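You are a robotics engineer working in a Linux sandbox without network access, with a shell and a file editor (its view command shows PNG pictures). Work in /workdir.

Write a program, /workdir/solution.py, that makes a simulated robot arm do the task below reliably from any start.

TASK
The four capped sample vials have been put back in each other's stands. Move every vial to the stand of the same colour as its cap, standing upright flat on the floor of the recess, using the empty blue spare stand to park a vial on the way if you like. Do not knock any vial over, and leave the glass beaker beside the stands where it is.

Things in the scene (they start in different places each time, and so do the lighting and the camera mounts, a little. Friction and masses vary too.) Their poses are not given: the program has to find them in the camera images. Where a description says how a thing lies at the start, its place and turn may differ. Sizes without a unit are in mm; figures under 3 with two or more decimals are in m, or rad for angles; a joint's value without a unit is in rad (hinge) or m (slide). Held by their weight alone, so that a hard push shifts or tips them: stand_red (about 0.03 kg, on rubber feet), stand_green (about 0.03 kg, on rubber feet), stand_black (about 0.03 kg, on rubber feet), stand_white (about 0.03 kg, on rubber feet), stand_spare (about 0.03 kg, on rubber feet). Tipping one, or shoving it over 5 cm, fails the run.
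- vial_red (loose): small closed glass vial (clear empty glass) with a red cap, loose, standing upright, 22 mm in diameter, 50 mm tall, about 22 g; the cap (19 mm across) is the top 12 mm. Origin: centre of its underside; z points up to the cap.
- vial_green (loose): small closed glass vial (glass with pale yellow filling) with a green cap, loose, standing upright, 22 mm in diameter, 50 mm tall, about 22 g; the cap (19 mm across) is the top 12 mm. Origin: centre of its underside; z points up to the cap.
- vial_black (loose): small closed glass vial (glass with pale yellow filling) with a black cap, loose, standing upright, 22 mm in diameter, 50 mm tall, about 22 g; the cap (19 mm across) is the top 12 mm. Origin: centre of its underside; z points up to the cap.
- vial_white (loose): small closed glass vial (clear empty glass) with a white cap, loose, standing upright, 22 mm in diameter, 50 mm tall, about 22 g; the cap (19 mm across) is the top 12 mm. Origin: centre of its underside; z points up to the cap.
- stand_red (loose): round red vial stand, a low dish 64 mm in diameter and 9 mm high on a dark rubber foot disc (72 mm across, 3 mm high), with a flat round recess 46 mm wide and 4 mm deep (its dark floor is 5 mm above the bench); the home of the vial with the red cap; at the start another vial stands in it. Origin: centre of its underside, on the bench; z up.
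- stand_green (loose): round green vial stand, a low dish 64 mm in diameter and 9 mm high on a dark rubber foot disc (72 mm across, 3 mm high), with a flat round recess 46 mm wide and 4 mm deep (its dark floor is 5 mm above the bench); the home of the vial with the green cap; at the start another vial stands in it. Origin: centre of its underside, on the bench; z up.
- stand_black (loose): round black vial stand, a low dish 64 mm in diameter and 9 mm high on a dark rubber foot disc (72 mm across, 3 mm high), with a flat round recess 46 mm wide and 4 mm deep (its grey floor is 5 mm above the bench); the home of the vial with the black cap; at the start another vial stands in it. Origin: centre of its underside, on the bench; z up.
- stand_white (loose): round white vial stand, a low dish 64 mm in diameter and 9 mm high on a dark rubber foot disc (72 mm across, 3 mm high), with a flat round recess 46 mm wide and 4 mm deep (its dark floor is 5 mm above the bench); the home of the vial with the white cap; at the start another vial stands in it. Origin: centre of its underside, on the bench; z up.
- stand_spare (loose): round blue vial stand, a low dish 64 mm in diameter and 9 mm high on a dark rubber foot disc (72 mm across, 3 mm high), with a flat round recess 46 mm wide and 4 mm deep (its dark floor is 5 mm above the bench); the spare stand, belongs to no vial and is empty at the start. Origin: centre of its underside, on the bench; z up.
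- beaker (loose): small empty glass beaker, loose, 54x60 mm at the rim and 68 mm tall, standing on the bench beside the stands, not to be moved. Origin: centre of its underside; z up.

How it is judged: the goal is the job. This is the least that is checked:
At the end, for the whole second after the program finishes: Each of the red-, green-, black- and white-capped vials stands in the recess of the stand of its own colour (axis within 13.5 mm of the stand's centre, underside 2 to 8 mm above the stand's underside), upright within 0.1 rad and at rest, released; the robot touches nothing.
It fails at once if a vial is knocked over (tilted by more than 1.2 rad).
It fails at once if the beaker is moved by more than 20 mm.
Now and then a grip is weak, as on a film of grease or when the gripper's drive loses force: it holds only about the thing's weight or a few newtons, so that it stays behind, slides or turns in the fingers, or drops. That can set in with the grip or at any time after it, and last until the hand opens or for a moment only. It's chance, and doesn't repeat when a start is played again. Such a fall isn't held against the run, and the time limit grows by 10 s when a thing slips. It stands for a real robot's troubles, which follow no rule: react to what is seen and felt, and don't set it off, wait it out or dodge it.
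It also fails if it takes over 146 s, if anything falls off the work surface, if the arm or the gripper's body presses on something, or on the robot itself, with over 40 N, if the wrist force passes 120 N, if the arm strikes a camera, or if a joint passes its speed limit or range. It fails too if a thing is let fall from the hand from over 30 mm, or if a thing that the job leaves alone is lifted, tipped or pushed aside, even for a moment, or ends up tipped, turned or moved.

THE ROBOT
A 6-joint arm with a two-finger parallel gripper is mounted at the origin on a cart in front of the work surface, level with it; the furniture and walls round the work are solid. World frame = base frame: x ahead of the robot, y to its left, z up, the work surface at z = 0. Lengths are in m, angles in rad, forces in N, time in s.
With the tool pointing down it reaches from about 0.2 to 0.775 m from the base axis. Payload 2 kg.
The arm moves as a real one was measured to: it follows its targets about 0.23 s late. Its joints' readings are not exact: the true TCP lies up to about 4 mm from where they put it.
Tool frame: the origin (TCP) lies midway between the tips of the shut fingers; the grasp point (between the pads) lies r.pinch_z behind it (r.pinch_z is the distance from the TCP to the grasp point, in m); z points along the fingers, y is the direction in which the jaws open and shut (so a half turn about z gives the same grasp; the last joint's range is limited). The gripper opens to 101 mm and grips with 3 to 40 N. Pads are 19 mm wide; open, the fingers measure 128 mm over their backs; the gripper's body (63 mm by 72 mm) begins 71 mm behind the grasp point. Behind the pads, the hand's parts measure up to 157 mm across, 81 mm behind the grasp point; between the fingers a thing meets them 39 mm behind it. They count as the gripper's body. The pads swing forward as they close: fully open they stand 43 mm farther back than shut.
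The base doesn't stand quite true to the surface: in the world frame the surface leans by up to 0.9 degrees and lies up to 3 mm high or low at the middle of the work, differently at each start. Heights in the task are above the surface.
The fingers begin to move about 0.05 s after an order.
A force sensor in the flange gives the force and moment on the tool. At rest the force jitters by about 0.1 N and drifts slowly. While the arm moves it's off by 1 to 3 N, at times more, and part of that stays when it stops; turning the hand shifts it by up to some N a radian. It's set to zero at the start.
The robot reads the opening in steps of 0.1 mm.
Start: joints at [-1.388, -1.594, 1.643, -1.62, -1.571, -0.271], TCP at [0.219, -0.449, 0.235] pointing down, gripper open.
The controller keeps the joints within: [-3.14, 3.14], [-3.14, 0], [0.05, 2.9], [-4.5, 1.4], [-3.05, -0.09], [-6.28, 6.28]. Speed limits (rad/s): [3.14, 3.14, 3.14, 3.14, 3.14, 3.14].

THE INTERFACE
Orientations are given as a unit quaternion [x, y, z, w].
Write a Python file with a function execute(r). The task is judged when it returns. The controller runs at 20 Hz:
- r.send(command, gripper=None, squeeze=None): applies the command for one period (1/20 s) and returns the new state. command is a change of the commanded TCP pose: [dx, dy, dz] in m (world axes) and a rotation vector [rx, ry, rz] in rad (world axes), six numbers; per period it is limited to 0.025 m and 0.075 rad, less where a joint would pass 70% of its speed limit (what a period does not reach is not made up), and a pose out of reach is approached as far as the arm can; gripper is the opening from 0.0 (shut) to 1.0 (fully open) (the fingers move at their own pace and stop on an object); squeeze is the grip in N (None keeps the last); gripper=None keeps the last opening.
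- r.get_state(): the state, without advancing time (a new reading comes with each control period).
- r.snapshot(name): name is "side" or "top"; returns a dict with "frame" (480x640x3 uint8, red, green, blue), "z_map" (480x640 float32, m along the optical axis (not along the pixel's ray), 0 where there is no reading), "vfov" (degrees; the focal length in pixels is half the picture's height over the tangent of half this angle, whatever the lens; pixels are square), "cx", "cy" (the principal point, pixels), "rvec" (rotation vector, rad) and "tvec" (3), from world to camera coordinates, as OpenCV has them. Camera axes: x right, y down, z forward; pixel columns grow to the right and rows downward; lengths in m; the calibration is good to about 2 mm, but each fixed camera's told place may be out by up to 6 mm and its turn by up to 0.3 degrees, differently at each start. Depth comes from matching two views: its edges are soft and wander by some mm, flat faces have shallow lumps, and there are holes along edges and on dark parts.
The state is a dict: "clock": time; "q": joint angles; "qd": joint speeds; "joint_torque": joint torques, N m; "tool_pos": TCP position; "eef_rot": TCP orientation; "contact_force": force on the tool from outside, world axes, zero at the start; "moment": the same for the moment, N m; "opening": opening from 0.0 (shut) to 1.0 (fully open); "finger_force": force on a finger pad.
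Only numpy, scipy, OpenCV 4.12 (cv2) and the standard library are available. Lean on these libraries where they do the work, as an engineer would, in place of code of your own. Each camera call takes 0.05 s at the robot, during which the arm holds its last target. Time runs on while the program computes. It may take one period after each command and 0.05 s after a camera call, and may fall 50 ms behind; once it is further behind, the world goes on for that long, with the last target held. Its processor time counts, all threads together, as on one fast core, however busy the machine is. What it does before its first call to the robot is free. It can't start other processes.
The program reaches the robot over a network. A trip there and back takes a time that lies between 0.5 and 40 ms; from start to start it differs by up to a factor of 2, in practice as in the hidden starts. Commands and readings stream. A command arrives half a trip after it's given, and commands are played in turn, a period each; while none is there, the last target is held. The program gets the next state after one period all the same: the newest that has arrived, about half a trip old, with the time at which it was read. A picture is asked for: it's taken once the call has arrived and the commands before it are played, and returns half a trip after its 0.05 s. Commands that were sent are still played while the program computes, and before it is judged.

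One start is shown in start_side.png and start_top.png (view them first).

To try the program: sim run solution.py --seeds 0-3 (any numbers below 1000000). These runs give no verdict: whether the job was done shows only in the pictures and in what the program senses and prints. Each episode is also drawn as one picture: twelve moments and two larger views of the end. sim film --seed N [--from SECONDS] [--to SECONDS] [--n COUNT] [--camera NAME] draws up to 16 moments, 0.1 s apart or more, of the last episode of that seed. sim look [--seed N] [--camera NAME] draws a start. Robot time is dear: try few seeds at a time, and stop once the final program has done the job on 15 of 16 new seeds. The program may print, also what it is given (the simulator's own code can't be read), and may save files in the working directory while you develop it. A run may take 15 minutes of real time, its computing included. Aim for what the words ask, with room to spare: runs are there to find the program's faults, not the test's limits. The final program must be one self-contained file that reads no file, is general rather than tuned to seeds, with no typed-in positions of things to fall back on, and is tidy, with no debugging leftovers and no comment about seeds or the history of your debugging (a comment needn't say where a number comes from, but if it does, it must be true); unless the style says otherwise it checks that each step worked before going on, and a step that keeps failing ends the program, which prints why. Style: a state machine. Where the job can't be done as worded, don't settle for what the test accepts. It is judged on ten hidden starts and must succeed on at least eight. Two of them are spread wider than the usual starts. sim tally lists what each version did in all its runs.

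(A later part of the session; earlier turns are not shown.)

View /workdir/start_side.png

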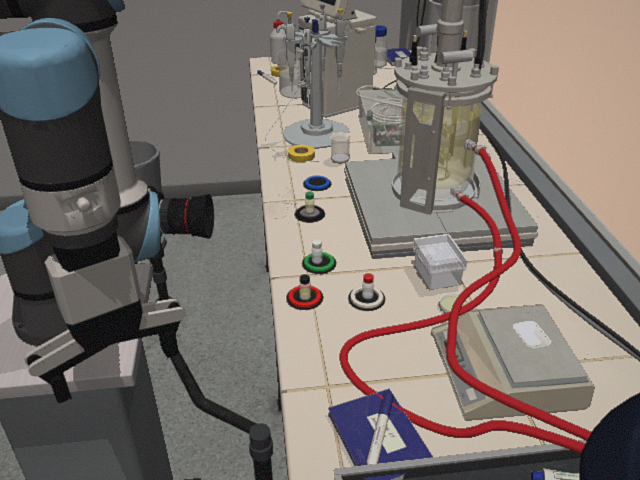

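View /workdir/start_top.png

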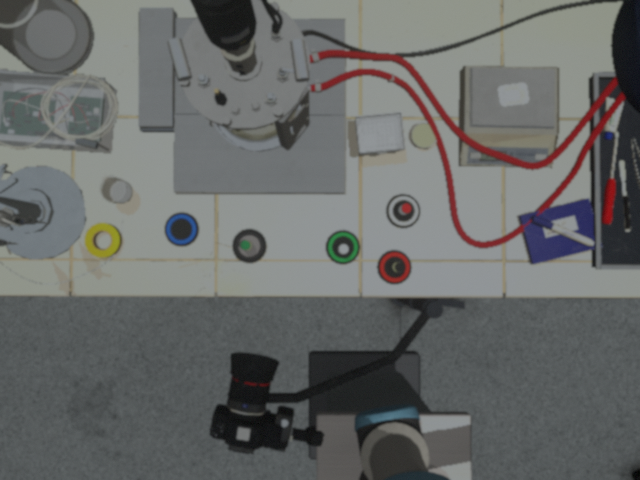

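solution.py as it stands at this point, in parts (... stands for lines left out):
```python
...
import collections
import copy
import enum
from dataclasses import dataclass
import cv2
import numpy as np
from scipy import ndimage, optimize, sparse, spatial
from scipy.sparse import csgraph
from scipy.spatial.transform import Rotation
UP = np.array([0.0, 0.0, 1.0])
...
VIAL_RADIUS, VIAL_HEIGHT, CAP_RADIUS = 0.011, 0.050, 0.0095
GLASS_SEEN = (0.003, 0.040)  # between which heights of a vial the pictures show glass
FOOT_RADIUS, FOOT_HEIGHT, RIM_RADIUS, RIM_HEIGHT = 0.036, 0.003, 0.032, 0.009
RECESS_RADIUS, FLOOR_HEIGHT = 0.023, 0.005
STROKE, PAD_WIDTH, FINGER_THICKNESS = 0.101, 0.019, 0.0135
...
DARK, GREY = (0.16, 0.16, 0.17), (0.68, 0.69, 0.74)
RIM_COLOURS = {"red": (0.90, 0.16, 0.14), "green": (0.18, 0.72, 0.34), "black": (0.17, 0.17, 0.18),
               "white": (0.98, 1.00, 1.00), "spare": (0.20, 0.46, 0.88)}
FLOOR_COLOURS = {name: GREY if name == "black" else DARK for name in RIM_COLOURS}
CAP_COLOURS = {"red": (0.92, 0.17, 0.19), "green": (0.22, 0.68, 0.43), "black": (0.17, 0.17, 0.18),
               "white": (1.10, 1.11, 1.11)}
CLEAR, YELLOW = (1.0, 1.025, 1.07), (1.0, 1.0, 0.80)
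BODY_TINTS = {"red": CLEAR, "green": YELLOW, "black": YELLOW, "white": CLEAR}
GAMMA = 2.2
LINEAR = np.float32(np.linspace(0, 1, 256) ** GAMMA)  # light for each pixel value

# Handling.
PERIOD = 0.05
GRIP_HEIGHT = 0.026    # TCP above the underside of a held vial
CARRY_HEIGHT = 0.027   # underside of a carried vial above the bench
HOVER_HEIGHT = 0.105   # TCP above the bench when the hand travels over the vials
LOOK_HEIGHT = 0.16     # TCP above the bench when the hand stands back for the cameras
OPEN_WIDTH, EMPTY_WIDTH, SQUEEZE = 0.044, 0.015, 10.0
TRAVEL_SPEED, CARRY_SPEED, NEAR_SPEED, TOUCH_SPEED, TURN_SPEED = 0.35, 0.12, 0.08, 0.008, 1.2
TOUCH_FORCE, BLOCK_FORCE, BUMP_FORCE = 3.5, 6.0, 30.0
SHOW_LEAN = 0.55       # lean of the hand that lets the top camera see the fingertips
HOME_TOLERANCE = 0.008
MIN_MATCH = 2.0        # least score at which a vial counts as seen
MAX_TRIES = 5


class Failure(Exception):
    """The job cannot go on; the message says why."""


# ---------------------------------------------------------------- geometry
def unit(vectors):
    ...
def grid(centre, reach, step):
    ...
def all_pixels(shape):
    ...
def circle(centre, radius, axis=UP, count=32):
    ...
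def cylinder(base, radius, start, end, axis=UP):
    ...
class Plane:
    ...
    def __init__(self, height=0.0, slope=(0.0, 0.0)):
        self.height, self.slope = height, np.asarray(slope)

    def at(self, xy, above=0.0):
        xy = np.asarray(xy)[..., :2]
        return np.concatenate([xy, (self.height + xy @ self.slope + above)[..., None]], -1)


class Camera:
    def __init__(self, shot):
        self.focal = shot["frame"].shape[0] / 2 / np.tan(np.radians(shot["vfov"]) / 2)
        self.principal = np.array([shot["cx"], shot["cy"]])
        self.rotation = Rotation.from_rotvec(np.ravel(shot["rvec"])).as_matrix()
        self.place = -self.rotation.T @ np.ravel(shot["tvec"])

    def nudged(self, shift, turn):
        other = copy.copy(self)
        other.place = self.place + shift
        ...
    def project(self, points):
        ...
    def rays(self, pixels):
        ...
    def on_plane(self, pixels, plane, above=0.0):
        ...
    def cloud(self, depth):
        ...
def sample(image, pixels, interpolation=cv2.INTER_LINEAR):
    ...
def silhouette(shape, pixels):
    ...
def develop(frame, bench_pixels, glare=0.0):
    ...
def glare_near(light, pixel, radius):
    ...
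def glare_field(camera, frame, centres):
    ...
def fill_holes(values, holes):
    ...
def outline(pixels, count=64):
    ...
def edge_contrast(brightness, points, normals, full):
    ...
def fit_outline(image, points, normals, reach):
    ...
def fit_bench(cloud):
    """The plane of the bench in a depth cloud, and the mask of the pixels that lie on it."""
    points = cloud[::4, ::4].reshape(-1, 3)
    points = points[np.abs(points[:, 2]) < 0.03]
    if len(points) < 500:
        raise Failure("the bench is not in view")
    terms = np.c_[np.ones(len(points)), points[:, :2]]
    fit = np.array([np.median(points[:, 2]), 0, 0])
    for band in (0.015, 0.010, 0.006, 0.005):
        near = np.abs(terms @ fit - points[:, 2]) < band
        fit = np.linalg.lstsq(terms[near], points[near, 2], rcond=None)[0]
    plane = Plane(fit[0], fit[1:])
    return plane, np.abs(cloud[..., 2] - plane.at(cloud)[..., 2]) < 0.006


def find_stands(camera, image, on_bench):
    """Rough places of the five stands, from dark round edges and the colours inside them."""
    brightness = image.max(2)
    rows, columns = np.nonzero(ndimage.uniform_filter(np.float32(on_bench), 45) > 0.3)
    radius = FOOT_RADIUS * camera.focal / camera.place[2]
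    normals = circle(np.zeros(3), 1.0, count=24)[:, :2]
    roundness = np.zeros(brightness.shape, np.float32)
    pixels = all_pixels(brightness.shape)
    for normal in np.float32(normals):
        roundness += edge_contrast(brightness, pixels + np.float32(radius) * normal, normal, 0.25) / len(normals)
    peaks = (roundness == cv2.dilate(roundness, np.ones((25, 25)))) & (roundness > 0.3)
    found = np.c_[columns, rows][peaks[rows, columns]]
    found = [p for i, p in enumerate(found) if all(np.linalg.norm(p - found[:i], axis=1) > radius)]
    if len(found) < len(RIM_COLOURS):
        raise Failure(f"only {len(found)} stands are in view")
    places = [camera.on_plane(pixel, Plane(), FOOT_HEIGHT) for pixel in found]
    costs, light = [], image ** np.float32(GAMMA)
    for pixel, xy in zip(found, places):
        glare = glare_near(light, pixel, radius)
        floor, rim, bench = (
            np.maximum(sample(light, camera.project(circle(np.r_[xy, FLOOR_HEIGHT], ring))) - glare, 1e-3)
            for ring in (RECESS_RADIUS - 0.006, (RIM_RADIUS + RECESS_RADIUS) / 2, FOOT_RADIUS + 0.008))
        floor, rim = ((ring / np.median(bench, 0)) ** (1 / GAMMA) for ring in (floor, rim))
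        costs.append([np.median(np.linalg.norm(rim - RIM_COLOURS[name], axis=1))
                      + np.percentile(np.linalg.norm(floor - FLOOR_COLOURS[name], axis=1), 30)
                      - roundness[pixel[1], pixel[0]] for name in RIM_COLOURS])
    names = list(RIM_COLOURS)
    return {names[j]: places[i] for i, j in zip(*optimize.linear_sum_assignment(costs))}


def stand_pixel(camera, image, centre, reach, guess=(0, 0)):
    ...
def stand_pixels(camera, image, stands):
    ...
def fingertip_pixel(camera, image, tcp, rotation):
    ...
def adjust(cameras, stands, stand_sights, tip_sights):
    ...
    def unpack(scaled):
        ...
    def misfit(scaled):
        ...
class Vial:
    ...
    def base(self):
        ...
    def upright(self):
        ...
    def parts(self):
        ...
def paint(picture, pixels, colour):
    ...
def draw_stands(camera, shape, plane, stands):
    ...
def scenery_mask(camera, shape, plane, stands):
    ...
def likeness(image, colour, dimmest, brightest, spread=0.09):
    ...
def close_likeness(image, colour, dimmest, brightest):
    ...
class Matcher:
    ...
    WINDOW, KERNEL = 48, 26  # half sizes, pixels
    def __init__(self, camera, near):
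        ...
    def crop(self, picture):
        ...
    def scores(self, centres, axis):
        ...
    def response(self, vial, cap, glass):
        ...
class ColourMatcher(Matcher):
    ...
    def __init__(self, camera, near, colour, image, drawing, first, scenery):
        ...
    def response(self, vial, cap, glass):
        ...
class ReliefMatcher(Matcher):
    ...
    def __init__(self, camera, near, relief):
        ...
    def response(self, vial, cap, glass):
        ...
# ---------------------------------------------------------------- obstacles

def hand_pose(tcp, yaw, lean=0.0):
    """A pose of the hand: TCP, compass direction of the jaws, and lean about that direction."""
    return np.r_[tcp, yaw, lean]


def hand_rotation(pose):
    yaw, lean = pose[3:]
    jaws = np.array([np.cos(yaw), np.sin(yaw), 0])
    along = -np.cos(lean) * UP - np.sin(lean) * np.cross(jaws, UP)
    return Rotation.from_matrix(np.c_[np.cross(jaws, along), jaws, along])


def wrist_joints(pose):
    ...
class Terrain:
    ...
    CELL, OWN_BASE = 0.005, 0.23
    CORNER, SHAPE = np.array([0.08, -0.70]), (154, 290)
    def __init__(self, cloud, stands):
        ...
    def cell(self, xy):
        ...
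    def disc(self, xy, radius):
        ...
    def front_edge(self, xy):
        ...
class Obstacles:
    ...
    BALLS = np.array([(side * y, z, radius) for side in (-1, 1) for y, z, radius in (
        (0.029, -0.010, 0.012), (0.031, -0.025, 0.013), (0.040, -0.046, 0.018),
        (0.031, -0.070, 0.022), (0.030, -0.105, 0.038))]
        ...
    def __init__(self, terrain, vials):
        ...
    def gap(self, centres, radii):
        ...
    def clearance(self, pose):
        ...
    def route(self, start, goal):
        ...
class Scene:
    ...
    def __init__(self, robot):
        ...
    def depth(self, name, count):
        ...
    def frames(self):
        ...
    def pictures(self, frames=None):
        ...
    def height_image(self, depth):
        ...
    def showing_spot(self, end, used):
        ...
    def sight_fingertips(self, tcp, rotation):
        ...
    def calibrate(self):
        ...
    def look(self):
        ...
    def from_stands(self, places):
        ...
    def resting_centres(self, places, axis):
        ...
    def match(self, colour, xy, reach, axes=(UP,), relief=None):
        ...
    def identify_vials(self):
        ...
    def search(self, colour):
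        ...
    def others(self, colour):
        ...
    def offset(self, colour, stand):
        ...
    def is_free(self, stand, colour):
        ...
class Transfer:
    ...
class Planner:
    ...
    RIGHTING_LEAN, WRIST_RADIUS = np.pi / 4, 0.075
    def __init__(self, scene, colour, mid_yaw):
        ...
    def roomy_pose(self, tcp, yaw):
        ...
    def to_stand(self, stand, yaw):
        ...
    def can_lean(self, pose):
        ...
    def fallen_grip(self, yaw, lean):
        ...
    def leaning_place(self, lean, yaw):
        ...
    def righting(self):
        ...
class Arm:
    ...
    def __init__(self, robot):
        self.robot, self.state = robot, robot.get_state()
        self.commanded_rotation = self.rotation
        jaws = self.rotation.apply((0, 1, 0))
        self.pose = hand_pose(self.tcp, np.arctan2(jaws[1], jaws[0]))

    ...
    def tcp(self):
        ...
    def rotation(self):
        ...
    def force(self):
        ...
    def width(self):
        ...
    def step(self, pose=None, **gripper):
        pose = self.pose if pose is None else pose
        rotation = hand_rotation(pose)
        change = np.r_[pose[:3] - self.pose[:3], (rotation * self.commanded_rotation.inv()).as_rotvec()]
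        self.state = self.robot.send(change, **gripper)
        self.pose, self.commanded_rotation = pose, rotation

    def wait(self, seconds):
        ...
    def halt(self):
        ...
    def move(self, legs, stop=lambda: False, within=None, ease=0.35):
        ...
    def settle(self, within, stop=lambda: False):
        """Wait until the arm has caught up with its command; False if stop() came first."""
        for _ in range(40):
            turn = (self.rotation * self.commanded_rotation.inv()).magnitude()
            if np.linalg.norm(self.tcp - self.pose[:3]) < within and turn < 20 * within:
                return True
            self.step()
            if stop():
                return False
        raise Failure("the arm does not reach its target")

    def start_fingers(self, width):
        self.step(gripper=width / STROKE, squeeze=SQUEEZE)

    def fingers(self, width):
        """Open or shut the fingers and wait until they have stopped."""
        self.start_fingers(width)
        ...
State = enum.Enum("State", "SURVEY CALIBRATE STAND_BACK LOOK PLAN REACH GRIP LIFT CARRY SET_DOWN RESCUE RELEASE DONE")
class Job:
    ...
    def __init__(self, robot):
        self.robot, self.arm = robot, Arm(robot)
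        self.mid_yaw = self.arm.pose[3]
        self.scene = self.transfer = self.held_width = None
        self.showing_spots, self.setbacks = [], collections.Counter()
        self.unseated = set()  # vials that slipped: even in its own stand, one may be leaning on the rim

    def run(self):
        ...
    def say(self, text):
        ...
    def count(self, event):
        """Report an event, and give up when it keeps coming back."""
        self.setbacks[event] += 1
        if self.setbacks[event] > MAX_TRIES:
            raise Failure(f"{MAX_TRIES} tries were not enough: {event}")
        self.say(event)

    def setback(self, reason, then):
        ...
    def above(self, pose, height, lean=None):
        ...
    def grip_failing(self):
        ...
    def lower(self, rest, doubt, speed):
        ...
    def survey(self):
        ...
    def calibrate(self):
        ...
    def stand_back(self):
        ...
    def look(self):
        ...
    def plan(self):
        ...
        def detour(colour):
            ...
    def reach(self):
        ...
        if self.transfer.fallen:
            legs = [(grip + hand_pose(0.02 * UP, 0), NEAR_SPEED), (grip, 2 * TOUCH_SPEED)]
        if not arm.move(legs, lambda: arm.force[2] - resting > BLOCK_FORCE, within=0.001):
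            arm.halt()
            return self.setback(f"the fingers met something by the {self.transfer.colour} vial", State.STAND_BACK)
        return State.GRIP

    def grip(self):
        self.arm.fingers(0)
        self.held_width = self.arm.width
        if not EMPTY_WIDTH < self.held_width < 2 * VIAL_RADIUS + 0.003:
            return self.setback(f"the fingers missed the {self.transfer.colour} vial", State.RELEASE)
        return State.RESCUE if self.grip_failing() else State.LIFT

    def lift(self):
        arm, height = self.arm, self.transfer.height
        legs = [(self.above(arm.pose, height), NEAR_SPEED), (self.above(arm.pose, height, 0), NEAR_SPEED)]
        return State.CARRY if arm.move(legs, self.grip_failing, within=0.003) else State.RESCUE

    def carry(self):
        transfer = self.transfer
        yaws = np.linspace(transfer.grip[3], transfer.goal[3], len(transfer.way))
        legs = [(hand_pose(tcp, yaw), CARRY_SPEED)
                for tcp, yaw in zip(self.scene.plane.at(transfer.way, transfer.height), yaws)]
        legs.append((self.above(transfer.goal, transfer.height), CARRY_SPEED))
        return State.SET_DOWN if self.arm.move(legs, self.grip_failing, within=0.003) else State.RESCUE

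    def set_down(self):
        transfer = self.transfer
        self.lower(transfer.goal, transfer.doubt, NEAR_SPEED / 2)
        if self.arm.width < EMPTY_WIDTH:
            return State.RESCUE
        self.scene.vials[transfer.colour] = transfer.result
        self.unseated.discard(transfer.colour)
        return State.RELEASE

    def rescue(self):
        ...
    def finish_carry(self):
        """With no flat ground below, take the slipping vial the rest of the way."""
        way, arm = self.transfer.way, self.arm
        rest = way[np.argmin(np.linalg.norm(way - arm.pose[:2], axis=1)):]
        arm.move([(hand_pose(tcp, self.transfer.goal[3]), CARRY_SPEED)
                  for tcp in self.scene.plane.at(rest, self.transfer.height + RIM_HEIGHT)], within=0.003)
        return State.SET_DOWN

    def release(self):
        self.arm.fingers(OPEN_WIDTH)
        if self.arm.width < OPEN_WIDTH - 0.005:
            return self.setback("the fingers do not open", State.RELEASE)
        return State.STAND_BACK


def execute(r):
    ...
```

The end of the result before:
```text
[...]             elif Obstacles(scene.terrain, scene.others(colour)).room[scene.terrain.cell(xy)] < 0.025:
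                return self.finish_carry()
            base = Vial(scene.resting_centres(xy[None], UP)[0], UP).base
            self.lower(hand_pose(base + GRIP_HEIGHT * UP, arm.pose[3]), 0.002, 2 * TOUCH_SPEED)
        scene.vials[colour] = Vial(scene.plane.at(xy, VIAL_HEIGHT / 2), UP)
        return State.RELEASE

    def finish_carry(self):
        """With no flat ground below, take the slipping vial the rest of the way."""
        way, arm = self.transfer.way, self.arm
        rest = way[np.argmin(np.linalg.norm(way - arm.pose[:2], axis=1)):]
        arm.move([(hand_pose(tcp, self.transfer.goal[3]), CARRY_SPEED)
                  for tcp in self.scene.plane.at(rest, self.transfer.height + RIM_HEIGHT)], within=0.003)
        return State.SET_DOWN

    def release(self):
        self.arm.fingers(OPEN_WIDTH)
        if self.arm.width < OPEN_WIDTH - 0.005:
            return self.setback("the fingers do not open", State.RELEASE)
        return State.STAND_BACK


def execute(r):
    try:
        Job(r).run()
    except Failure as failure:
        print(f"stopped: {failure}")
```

```bash
cd /workdir; python3 - <<'E'
s=open('solution.py').read()
def rep(a,b):
    global s
    assert a in s,a
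    s=s.replace(a,b)
rep("0.35, 0.12, 0.08, 0.008, 1.2","0.35, 0.12, 0.08, 0.008, 1.0")
rep("        self.commanded_rotation = self.rotation\n        jaws","        self.commanded_tcp, self.commanded_rotation = self.tcp, self.rotation\n        jaws")
rep("np.r_[pose[:3] - self.pose[:3], (rotation","np.r_[pose[:3] - self.commanded_tcp, (rotation")
rep("self.pose, self.commanded_rotation = pose, rotation","self.pose, self.commanded_tcp, self.commanded_rotation = pose, pose[:3], rotation")
a=s.index("        for _ in range(40):\n            turn");b=s.index("    def start_fingers")
s=s[:a]+'''        for _ in range(MAX_TRIES):
            for _ in range(round(1.2 / PERIOD)):
                turn = (self.rotation * self.commanded_rotation.inv()).magnitude()
                if np.linalg.norm(self.tcp - self.pose[:3]) < within and turn < 20 * within:
                    return True
                self.step()
                if stop():
                    return False
            if np.linalg.norm(self.force) > BUMP_FORCE:
                break
            # The controller drops what exceeds its speed limits: ask for the remainder again.
            self.commanded_tcp, self.commanded_rotation = self.tcp, self.rotation
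            self.step()
        raise Failure("the arm does not reach its target")

'''+s[b:]
s=s.replace("self.setbacks","self.events")
rep("    def grip(self):\n",'    def grip(self):\n        """Shut the fingers and check that a vial is between them."""\n')
rep("    def lift(self):\n",'    def lift(self):\n        """Raise the vial to carrying height, watching the grip."""\n')
rep("    def carry(self):\n",'    def carry(self):\n        """Follow the way to above the goal, watching the grip."""\n')
rep("    def set_down(self):\n",'    def set_down(self):\n        """Lower the vial onto its goal; the next look checks how it stands."""\n')
rep("    def release(self):\n",'    def release(self):\n        """Open the fingers and check that they did."""\n')
rep("class Camera:\n",'class Camera:\n    """A pinhole camera, made from a snapshot\'s calibration."""\n\n')
rep("def hand_rotation(pose):\n",'def hand_rotation(pose):\n    """The orientation of the tool frame in a hand pose."""\n')
rep("OPEN_WIDTH, EMPTY_WIDTH, SQUEEZE = 0.044, 0.015, 10.0\n","OPEN_WIDTH = 0.044\nEMPTY_WIDTH = 0.015    # fingers closer than this hold nothing\nSQUEEZE = 10.0\n")
rep("HOME_TOLERANCE = 0.008\n","HOME_TOLERANCE = 0.008  # a vial farther than this from its stand's centre is set down again\n")
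open('solution.py','w').write(s)
E
python3 -c "import solution"; sim run solution.py --seeds 100-103
```

```text
seed 100: ran (71.42 s, 3.06 s of it while the program computed)
  peaks (forces smoothed over 0.04 s; joint_speed as a share of its limit): {'wrist_N': 14.0, 'joint_speed': 0.42}
  printed:
       7.7 s  moving the black vial to the spare stand
      23.3 s  moving the green vial to the green stand
      36.1 s  moving the white vial to the white stand
      46.5 s  moving the red vial to the red stand
      58.3 s  moving the black vial to the black stand
      69.3 s  done: every vial stands in its own stand (mm off centre: red 1.6, green 1.4, black 0.0, white 1.4)
seed 101: ran (79.31 s, 3.31 s of it while the program computed)
  peaks (forces smoothed over 0.04 s; joint_speed as a share of its limit): {'wrist_N': 14.58, 'joint_speed': 0.44}
  printed:
       7.3 s  moving the white vial to the spare stand
      17.8 s  moving the red vial to the red stand
      30.2 s  moving the white vial to the white stand
      41.5 s  moving the green vial to the spare stand
      52.3 s  moving the black vial to the black stand
      64.9 s  moving the green vial to the green stand
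      77.2 s  done: every vial stands in its own stand (mm off centre: red 1.0, green 2.5, black 1.1, white 1.8)
seed 102: ran (75.18 s, 3.32 s of it while the program computed)
  peaks (forces smoothed over 0.04 s; joint_speed as a share of its limit): {'wrist_N': 12.25, 'joint_speed': 0.46}
  printed:
       7.4 s  moving the red vial to the spare stand
      17.4 s  moving the white vial to the white stand
      29.5 s  moving the green vial to the green stand
      34.1 s  the green vial is slipping
      38.0 s  moving the green vial to the green stand
      48.9 s  moving the black vial to the black stand
      60.2 s  moving the red vial to the red stand
      73.1 s  done: every vial stands in its own stand (mm off centre: red 1.6, green 1.1, black 1.6, white 0.0)
seed 103: ran (89.33 s, 3.48 s of it while the program computed)
  peaks (forces smoothed over 0.04 s; joint_speed as a share of its limit): {'wrist_N': 15.51, 'joint_speed': 0.41}
  printed:
       7.8 s  moving the white vial to the spare stand
      21.7 s  moving the green vial to the green stand
      34.3 s  moving the white vial to the white stand
      45.4 s  moving the black vial to the spare stand
      61.5 s  moving the red vial to the red stand
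      72.9 s  moving the black vial to the black stand
      87.2 s  done: every vial stands in its own stand (mm off centre: red 2.9, green 1.0, black 1.1, white 1.0)
seed 100 drawn, picture: /workdir/pics/film_32_100.png
seed 101 drawn, picture: /workdir/pics/film_32_101.png
seed 102 drawn, picture: /workdir/pics/film_32_102.png
seed 103 drawn, picture: /workdir/pics/film_32_103.png
4 run
```

```bash
cd /workdir; sim run solution.py --seeds 104-109 | grep -v "moving the"
```

```text
seed 104: ran (64.54 s, 3.19 s of it while the program computed)
  peaks (forces smoothed over 0.04 s; joint_speed as a share of its limit): {'wrist_N': 13.03, 'joint_speed': 0.43}
  printed:
      62.4 s  done: every vial stands in its own stand (mm off centre: red 0.7, green 1.0, black 1.1, white 0.5)
seed 105: ran (79.19 s, 3.36 s of it while the program computed)
  peaks (forces smoothed over 0.04 s; joint_speed as a share of its limit): {'wrist_N': 15.31, 'joint_speed': 0.46}
  printed:
      77.2 s  done: every vial stands in its own stand (mm off centre: red 0.7, green 0.5, black 2.1, white 0.7)
seed 106: ran (96.84 s, 4.33 s of it while the program computed)
  peaks (forces smoothed over 0.04 s; joint_speed as a share of its limit): {'wrist_N': 15.08, 'joint_speed': 0.42}
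  printed:
      34.6 s  the red vial is slipping
      42.1 s  the red vial is slipping
      94.8 s  done: every vial stands in its own stand (mm off centre: red 1.4, green 1.0, black 1.4, white 0.7)
seed 107: ran (78.07 s, 3.52 s of it while the program computed)
  peaks (forces smoothed over 0.04 s; joint_speed as a share of its limit): {'wrist_N': 12.78, 'joint_speed': 0.45}
  printed:
      76.0 s  done: every vial stands in its own stand (mm off centre: red 1.1, green 1.8, black 1.8, white 0.5)
seed 108: ran (68.71 s, 3.31 s of it while the program computed)
  peaks (forces smoothed over 0.04 s; joint_speed as a share of its limit): {'wrist_N': 13.38, 'joint_speed': 0.46}
  printed:
      66.6 s  done: every vial stands in its own stand (mm off centre: red 1.0, green 1.6, black 1.0, white 1.0)
seed 109: ran (13.75 s, 2.99 s of it while the program computed)
  peaks (forces smoothed over 0.04 s; joint_speed as a share of its limit): {'wrist_N': 1.46, 'joint_speed': 0.45}
  printed:
       7.5 s  the white vial is not seen
       7.5 s  the white vial is not seen
       7.5 s  the white vial is not seen
       7.5 s  the white vial is not seen
       7.5 s  the white vial is not seen
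    stopped: 5 tries were not enough: the white vial is not seen
seed 104 drawn, picture: /workdir/pics/film_38_104.png
seed 105 drawn, picture: /workdir/pics/film_38_105.png
seed 106 drawn, picture: /workdir/pics/film_38_106.png
seed 107 drawn, picture: /workdir/pics/film_38_107.png
seed 108 drawn, picture: /workdir/pics/film_38_108.png
seed 109 drawn, picture: /workdir/pics/film_38_109.png
6 run
```

```bash
cd /workdir; cat > stop1.py <<'E'

class Stop(Job):
    def look(self):
        self.scene.look(); self.scene.depth('top', 4); return State.DONE
Job = Stop
E
cat solution.py stop1.py wrap.py > dev.py; sim run dev.py --seeds 109 | tee o.log; d=$(grep -o 'data/r_[0-9]*' o.log); cp -r $d data/s109
cat > replay.py <<'E'
import pickle,glob,sys
exec(open('solution.py').read())
np.set_printoptions(linewidth=250,precision=2,suppress=True)
class R:
    def __init__(s,d): s.S=sum((pickle.load(open(f,'rb')) for f in sorted(glob.glob(d+'/s*.pkl'))),[]);s.i=0
    def snapshot(s,n):
        x=s.S[s.i];s.i+=1;assert x[0]==n;return x[2]
def start(d):
    r=R(d);s=Scene(r)
    while len(s.tip_sights)<4:
        st=r.S[r.i][1];s.sight_fingertips(st['tool_pos'],Rotation.from_quat(st['eef_rot']))
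    assert s.calibrate();s.look();s.identify_vials();return r,s
E
cat > t8.py <<'E'
exec(open('replay.py').read())
r,s=start('data/s109');print(s.stands,s.vials)
print(np.array([[s.match(c,xy,.013).score for xy in s.stands.values()] for c in CAP_COLOURS]))
used=[min(s.stands,key=lambda k:s.offset(c,k)) for c in('red','green','black')];k=[k for k in s.stands if k not in used+['spare']][0];xy=s.stands[k];row=[]
for n,cam in s.cameras.items():
    m=ColourMatcher(cam,s.plane.at(xy,.025),'white',s.images[n],s.drawings[n],s.first[n],s.scenery[n]);sl=np.s_[24:73,24:73]
    im=m.crop(s.images[n])[sl];print(n,m.scores(s.resting_centres(grid(xy,.006,.001),UP),UP).max());print(im[24,10:40].T if n=='top' else im[8:40,24].T)
    row.append(np.hstack([np.uint8(np.clip(x[...,::-1]*150,0,255)) for x in(im,m.crop(s.first[n])[sl],m.crop(s.drawings[n])[sl])]+[cv2.applyColorMap(np.uint8(np.clip(g[sl]*70*50+128,0,255)),cv2.COLORMAP_TURBO) for g in m.gains]))
cv2.imwrite('a.png',np.vstack([cv2.resize(np.vstack(row),(1280,512),interpolation=0),np.hstack([r.S[11][2]['frame'],r.S[12][2]['frame']])[...,::-1]]))
E
python3 t8.py
```

View /workdir/a.png

```text
seed 109: ran (9.69 s, 1.02 s of it while the program computed)
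  peaks (forces smoothed over 0.04 s; joint_speed as a share of its limit): {'wrist_N': 1.46, 'joint_speed': 0.45}
  printed:
    data/r_722167023
seed 109 drawn, picture: /workdir/pics/film_39_109.png
1 run
{'red': array([0.63, 0.03]), 'green': array([ 0.58, -0.19]), 'white': array([ 0.53, -0.06]), 'black': array([0.53, 0.16]), 'spare': array([0.47, 0.45])} {'red': Vial(centre=array([ 0.53, -0.06,  0.04]), axis=array([0., 0., 1.]), score=np.float64(8.159962640419643)), 'green': Vial(centre=array([0.53, 0.16, 0.03]), axis=array([0., 0., 1.]), score=np.float64(6.503091631495662)), 'black': Vial(centre=array([0.63, 0.03, 0.04]), axis=array([0., 0., 1.]), score=np.float64(6.5665293767353)), 'white': Vial(centre=array([ 0.58, -0.19,  0.04]), axis=array([0., 0., 1.]), score=np.float64(8.870841510673081))}
[[-0.55  1.72  8.16 -0.48 -9.23]
 [ 2.7   0.5   1.38  6.5  -8.79]
 [ 6.57  0.42  1.57  1.59 -6.34]
 [ 1.96  8.87  3.74  1.04 -3.28]]
top 4.414246356549788
[[0.13 0.13 0.11 0.14 0.14 0.12 0.16 0.29 0.45 0.59 0.7  0.76 0.78 0.74 0.75 0.87 0.99 1.04 1.05 1.06 1.05 1.05 0.99 0.85 0.6  0.33 0.33 0.59 0.83 0.96]
 [0.52 0.31 0.14 0.13 0.1  0.11 0.17 0.3  0.47 0.61 0.72 0.78 0.81 0.75 0.77 0.9  1.03 1.08 1.1  1.09 1.08 1.07 1.02 0.95 0.84 0.7  0.58 0.64 0.84 0.96]
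 [0.25 0.18 0.13 0.14 0.14 0.14 0.18 0.3  0.49 0.65 0.77 0.84 0.86 0.8  0.81 0.95 1.1  1.13 1.13 1.11 1.09 1.07 1.01 0.88 0.67 0.44 0.39 0.6  0.83 0.94]]
side 4.492957592002717
[[0.54 1.04 1.12 1.09 1.09 1.1  1.1  1.13 1.13 0.74 0.56 0.54 0.54 0.59 0.73 0.77 0.73 0.69 0.66 0.66 0.73 0.85 0.78 0.7  0.7  0.69 0.69 0.7  0.7  0.51 0.32 0.16]
 [0.34 1.06 1.13 1.12 1.11 1.12 1.13 1.17 1.13 0.74 0.57 0.55 0.54 0.62 0.81 0.84 0.75 0.7  0.68 0.69 0.75 0.89 0.81 0.74 0.72 0.73 0.72 0.73 0.73 0.53 0.33 0.15]
 [0.34 1.06 1.13 1.11 1.11 1.13 1.13 1.15 1.14 0.75 0.58 0.55 0.53 0.61 0.79 0.84 0.78 0.74 0.71 0.71 0.78 0.94 0.85 0.78 0.76 0.76 0.74 0.76 0.76 0.56 0.33 0.14]]
```

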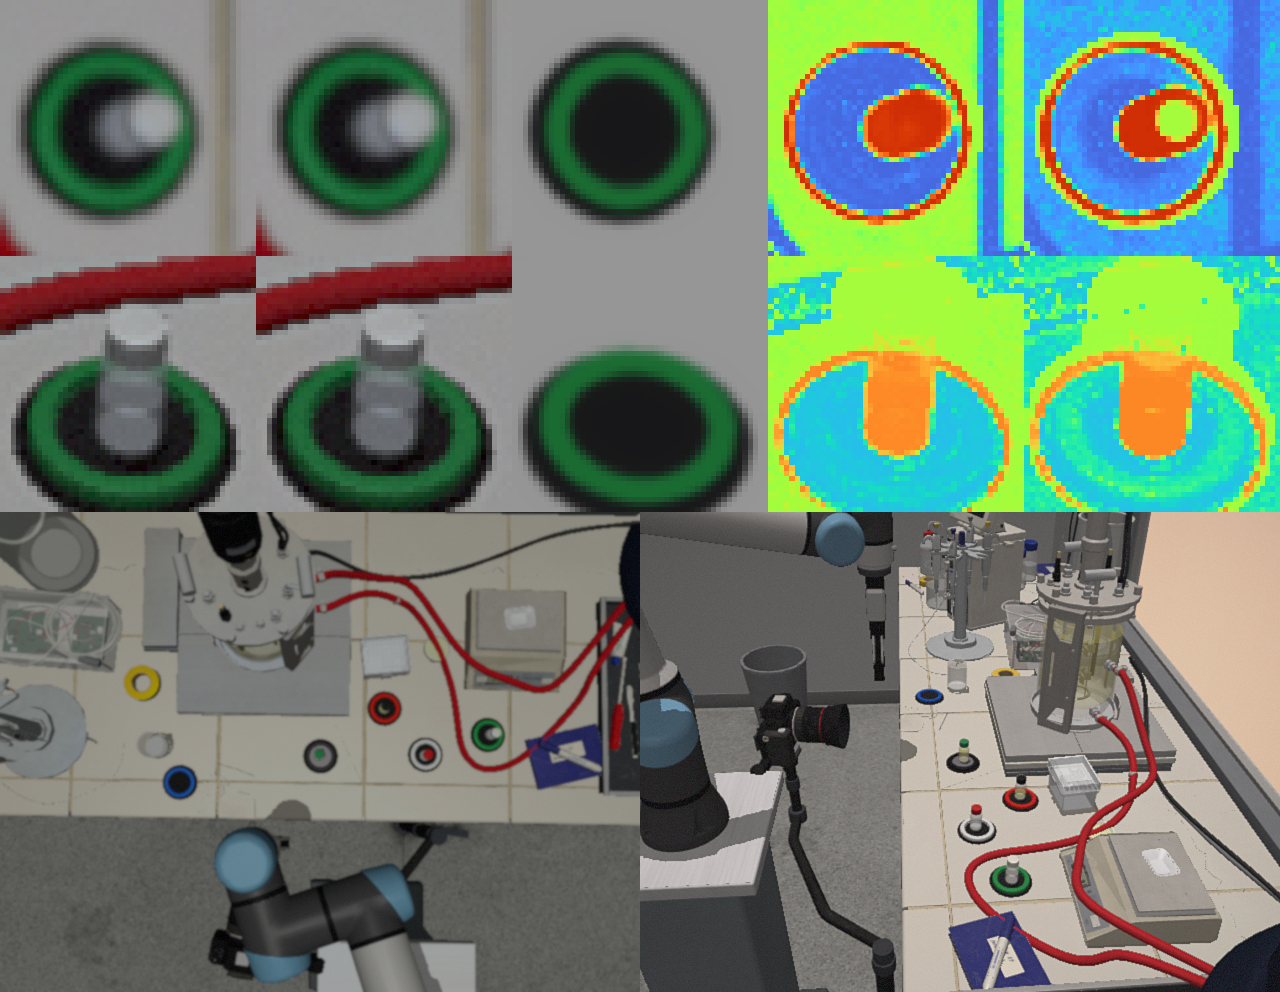

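```bash
cd /workdir; cat > t9.py <<'E'
exec(open('replay.py').read())
r,s=start('data/s109');top=s.told['top']
print({c:round(s.match(c,v.centre,.006).score,1) for c,v in s.vials.items()}, s.search('white'))
ims=[]
for idx in([0,1,2,3],[13,14,15,16]):
    m=np.array([r.S[i][2]['z_map'] for i in idx]);n=(m>0).sum(0);z=np.where(n>0,m.sum(0)/np.maximum(n,1),np.nan);C=top.cloud(z);pl,ob=fit_bench(C)
    fr=ndimage.uniform_filter(np.float32(ob),45);print(pl.height,pl.slope*1000,[float(sample(fr,top.project(s.plane.at(xy))[None])[0].round(2)) for xy in s.stands.values()])
    ims.append(np.hstack([cv2.applyColorMap(np.uint8(np.clip(np.nan_to_num(C[...,2]-pl.at(C)[...,2],nan=-1)*5000+128,0,255)),cv2.COLORMAP_TURBO),cv2.applyColorMap(np.uint8(fr*255),cv2.COLORMAP_TURBO)]))
cv2.imwrite('a.png',np.vstack(ims))
E
python3 t9.py
```

View /workdir/a.png

```text
{'red': np.float64(8.1), 'green': np.float64(6.5), 'black': np.float64(6.6), 'white': np.float64(8.9)} Vial(centre=array([ 0.58, -0.19,  0.04]), axis=array([0., 0., 1.]), score=np.float64(11.952882071070604))
0.005173249345121684 [  4.79 -20.38] [0.75, 0.6899999976158142, 0.6399999856948853, 0.6899999976158142, 0.7300000190734863]
0.005535551281774191 [  4.22 -20.6 ] [0.7200000286102295, 0.699999988079071, 0.6499999761581421, 0.6700000166893005, 0.7599999904632568]
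```

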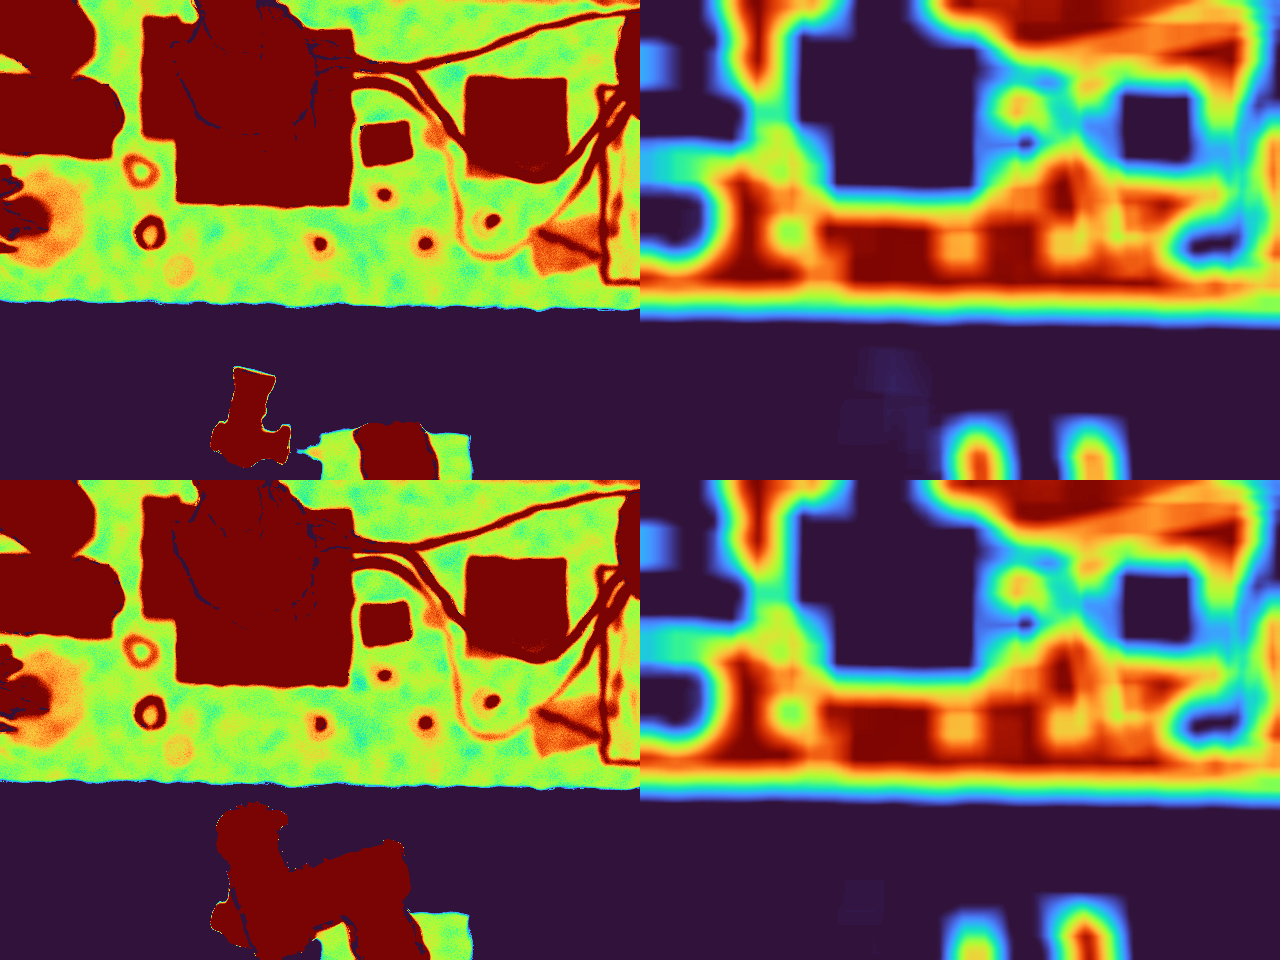

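```bash
cd /workdir; cat > t10.py <<'E'
exec(open('replay.py').read())
r,s=start('data/s109');top=s.told['top'];ob=s.bench_pixels['top'];rng=np.random.default_rng(0);bad=0
for i in range(40):
    fr=r.S[(0,1,2,3,5)[i%5]][2]['frame'];fr=np.uint8(np.clip(fr+rng.normal(0,.8*(i>4),fr.shape).round(),0,255))
    st=find_stands(top,develop(fr,ob),ob);e={k:round(float(np.linalg.norm(st[k]-s.stands[k])),3) for k in st}
    if max(e.values())>.015:bad+=1;print(i,e)
print('bad',bad)
E
python3 t10.py
```

```text
2 {'red': 0.011, 'white': 0.011, 'black': 0.012, 'green': 0.309, 'spare': 0.014}
3 {'red': 0.011, 'white': 0.011, 'black': 0.012, 'green': 0.311, 'spare': 0.014}
7 {'red': 0.011, 'white': 0.011, 'black': 0.012, 'green': 0.309, 'spare': 0.014}
8 {'red': 0.011, 'white': 0.011, 'black': 0.012, 'green': 0.311, 'spare': 0.014}
9 {'red': 0.011, 'white': 0.011, 'black': 0.012, 'green': 0.311, 'spare': 0.014}
12 {'red': 0.011, 'white': 0.011, 'black': 0.012, 'green': 0.309, 'spare': 0.014}
13 {'red': 0.011, 'white': 0.011, 'black': 0.012, 'green': 0.309, 'spare': 0.014}
17 {'red': 0.011, 'white': 0.011, 'black': 0.012, 'green': 0.309, 'spare': 0.014}
18 {'red': 0.011, 'white': 0.011, 'black': 0.012, 'green': 0.311, 'spare': 0.014}
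22 {'red': 0.011, 'white': 0.011, 'black': 0.012, 'green': 0.308, 'spare': 0.014}
23 {'red': 0.011, 'white': 0.011, 'black': 0.012, 'green': 0.311, 'spare': 0.014}
27 {'red': 0.011, 'white': 0.011, 'black': 0.012, 'green': 0.309, 'spare': 0.014}
28 {'red': 0.011, 'white': 0.011, 'black': 0.012, 'green': 0.311, 'spare': 0.014}
32 {'red': 0.011, 'white': 0.011, 'black': 0.012, 'green': 0.309, 'spare': 0.014}
33 {'red': 0.011, 'white': 0.011, 'black': 0.012, 'green': 0.311, 'spare': 0.014}
37 {'red': 0.011, 'white': 0.011, 'black': 0.012, 'green': 0.309, 'spare': 0.014}
39 {'red': 0.011, 'white': 0.011, 'black': 0.012, 'green': 0.311, 'spare': 0.014}
bad 17
```

```bash
cd /workdir; python3 - <<'E'
s=open('solution.py').read()
def rep(a,b):
    global s
    assert a in s,a
    s=s.replace(a,b)
rep('''    found = np.c_[columns, rows][peaks[rows, columns]]
    found = [p for i, p in enumerate(found) if all(np.linalg.norm(p - found[:i], axis=1) > radius)]
''','''    found = []
    for pixel in sorted(np.c_[columns, rows][peaks[rows, columns]], key=lambda p: -roundness[p[1], p[0]]):
        if all(np.linalg.norm(pixel - rounder) > radius for rounder in found):
            found.append(pixel)
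''')
rep('''    names = list(RIM_COLOURS)
    return {names[j]: places[i] for i, j in zip(*optimize.linear_sum_assignment(costs))}
''','''    names, stands = list(RIM_COLOURS), {}
    for i, j in zip(*optimize.linear_sum_assignment(costs)):
        if costs[i][j] > MAX_STAND_MISMATCH:
            raise Failure(f"the {names[j]} stand is not seen")
        stands[names[j]] = places[i]
    return stands
''')
rep("MAX_TRIES = 5\n","MAX_STAND_MISMATCH = 0.25  # colour error less roundness\nMAX_TRIES = 5\n")
rep("for band in (0.015, 0.010, 0.006, 0.005):","for band in (0.020, 0.015, 0.010, 0.008, 0.006, 0.005):")
open('solution.py','w').write(s)
E
python3 t10.py
for s in $(seq 200 319); do f=$(sim look --seed $s --camera top | grep -o '/workdir/pics/[^ ]*png'); mv $f looks/top_$s.png; done
cat > t11.py <<'E'
src=open('solution.py').read().replace("    names, stands = list(RIM_COLOURS), {}\n","    names, stands = list(RIM_COLOURS), {}; globals()['COST']=np.array(costs)\n")
exec(src)
import pickle,glob
S=pickle.load(open('hard/10.pkl','rb'));cam=Camera(S[0][1]);m=np.zeros((480,640),bool);m[130:290,40:560]=1;rng=np.random.default_rng(0);R=[]
for f in sorted(glob.glob('looks/top_*.png')):
    fr0=cv2.imread(f)[...,::-1];P=[];W=[];M=[]
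    try:
      for k in range(3):
        fr=np.uint8(np.clip(fr0+rng.normal(0,k*.8,fr0.shape).round(),0,255));st=find_stands(cam,develop(fr,m),m);C=COST
        i,j=optimize.linear_sum_assignment(C);W.append(C[i,j].max());P.append([st[n] for n in RIM_COLOURS])
        for a,c in zip(i,j):D=C.copy();D[a,c]=99;M.append(D[optimize.linear_sum_assignment(D)].sum()-C[i,j].sum())
      im=develop(fr,m,glare_field(cam,fr,Plane().at(list(st.values()))));n=len(stand_pixels(cam,im,st))
    except Failure as e: print(f,e);continue
    R.append((max(W),min(M),np.ptp(P,axis=0).max(),n,f))
print(len(R));print(sorted(R)[-5:]);print(sorted(R,key=lambda r:r[1])[:5]);print(max(r[2] for r in R),[r for r in R if r[3]<5])
E
python3 t11.py; python3 t6.py 2>&1 | head -3
```

```text
bad 0
168
[(np.float64(-0.2992794183826052), np.float64(0.8815131814988049), np.float64(0.0), 5, 'looks/top_25.png'), (np.float64(-0.28511129760616116), np.float64(0.719374855792636), np.float64(0.002109019944833479), 5, 'looks/top_224.png'), (np.float64(-0.23012690084085852), np.float64(0.7669150558785578), np.float64(0.0), 5, 'looks/top_296.png'), (np.float64(-0.1666750833034869), np.float64(0.5412351494616616), np.float64(0.0), 5, 'looks/top_283.png'), (np.float64(-0.14198808534046342), np.float64(0.7443760828134001), np.float64(0.0), 5, 'looks/top_29.png')]
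[(np.float64(-0.31853848577320115), np.float64(0.24320248067708228), np.float64(0.0), 5, 'looks/top_222.png'), (np.float64(-0.5716695412316195), np.float64(0.4083018567951129), np.float64(0.0), 5, 'looks/top_57.png'), (np.float64(-0.49539440152017267), np.float64(0.47911059963992164), np.float64(0.0020991582178522816), 5, 'looks/top_218.png'), (np.float64(-0.1666750833034869), np.float64(0.5412351494616616), np.float64(0.0), 5, 'looks/top_283.png'), (np.float64(-0.6954650990371866), np.float64(0.5898998752280158), np.float64(0.0), 5, 'looks/top_242.png')]
0.0021749015922771786 []
Traceback (most recent call last):
  File "/workdir/t6.py", line 18, in <module>
    print(f,round(t,2),margin(COST),'sights',len(s.stand_sights),'res %.2f'%res,s.showing_spot(-1,[]),s.showing_spot(1,[]))
```

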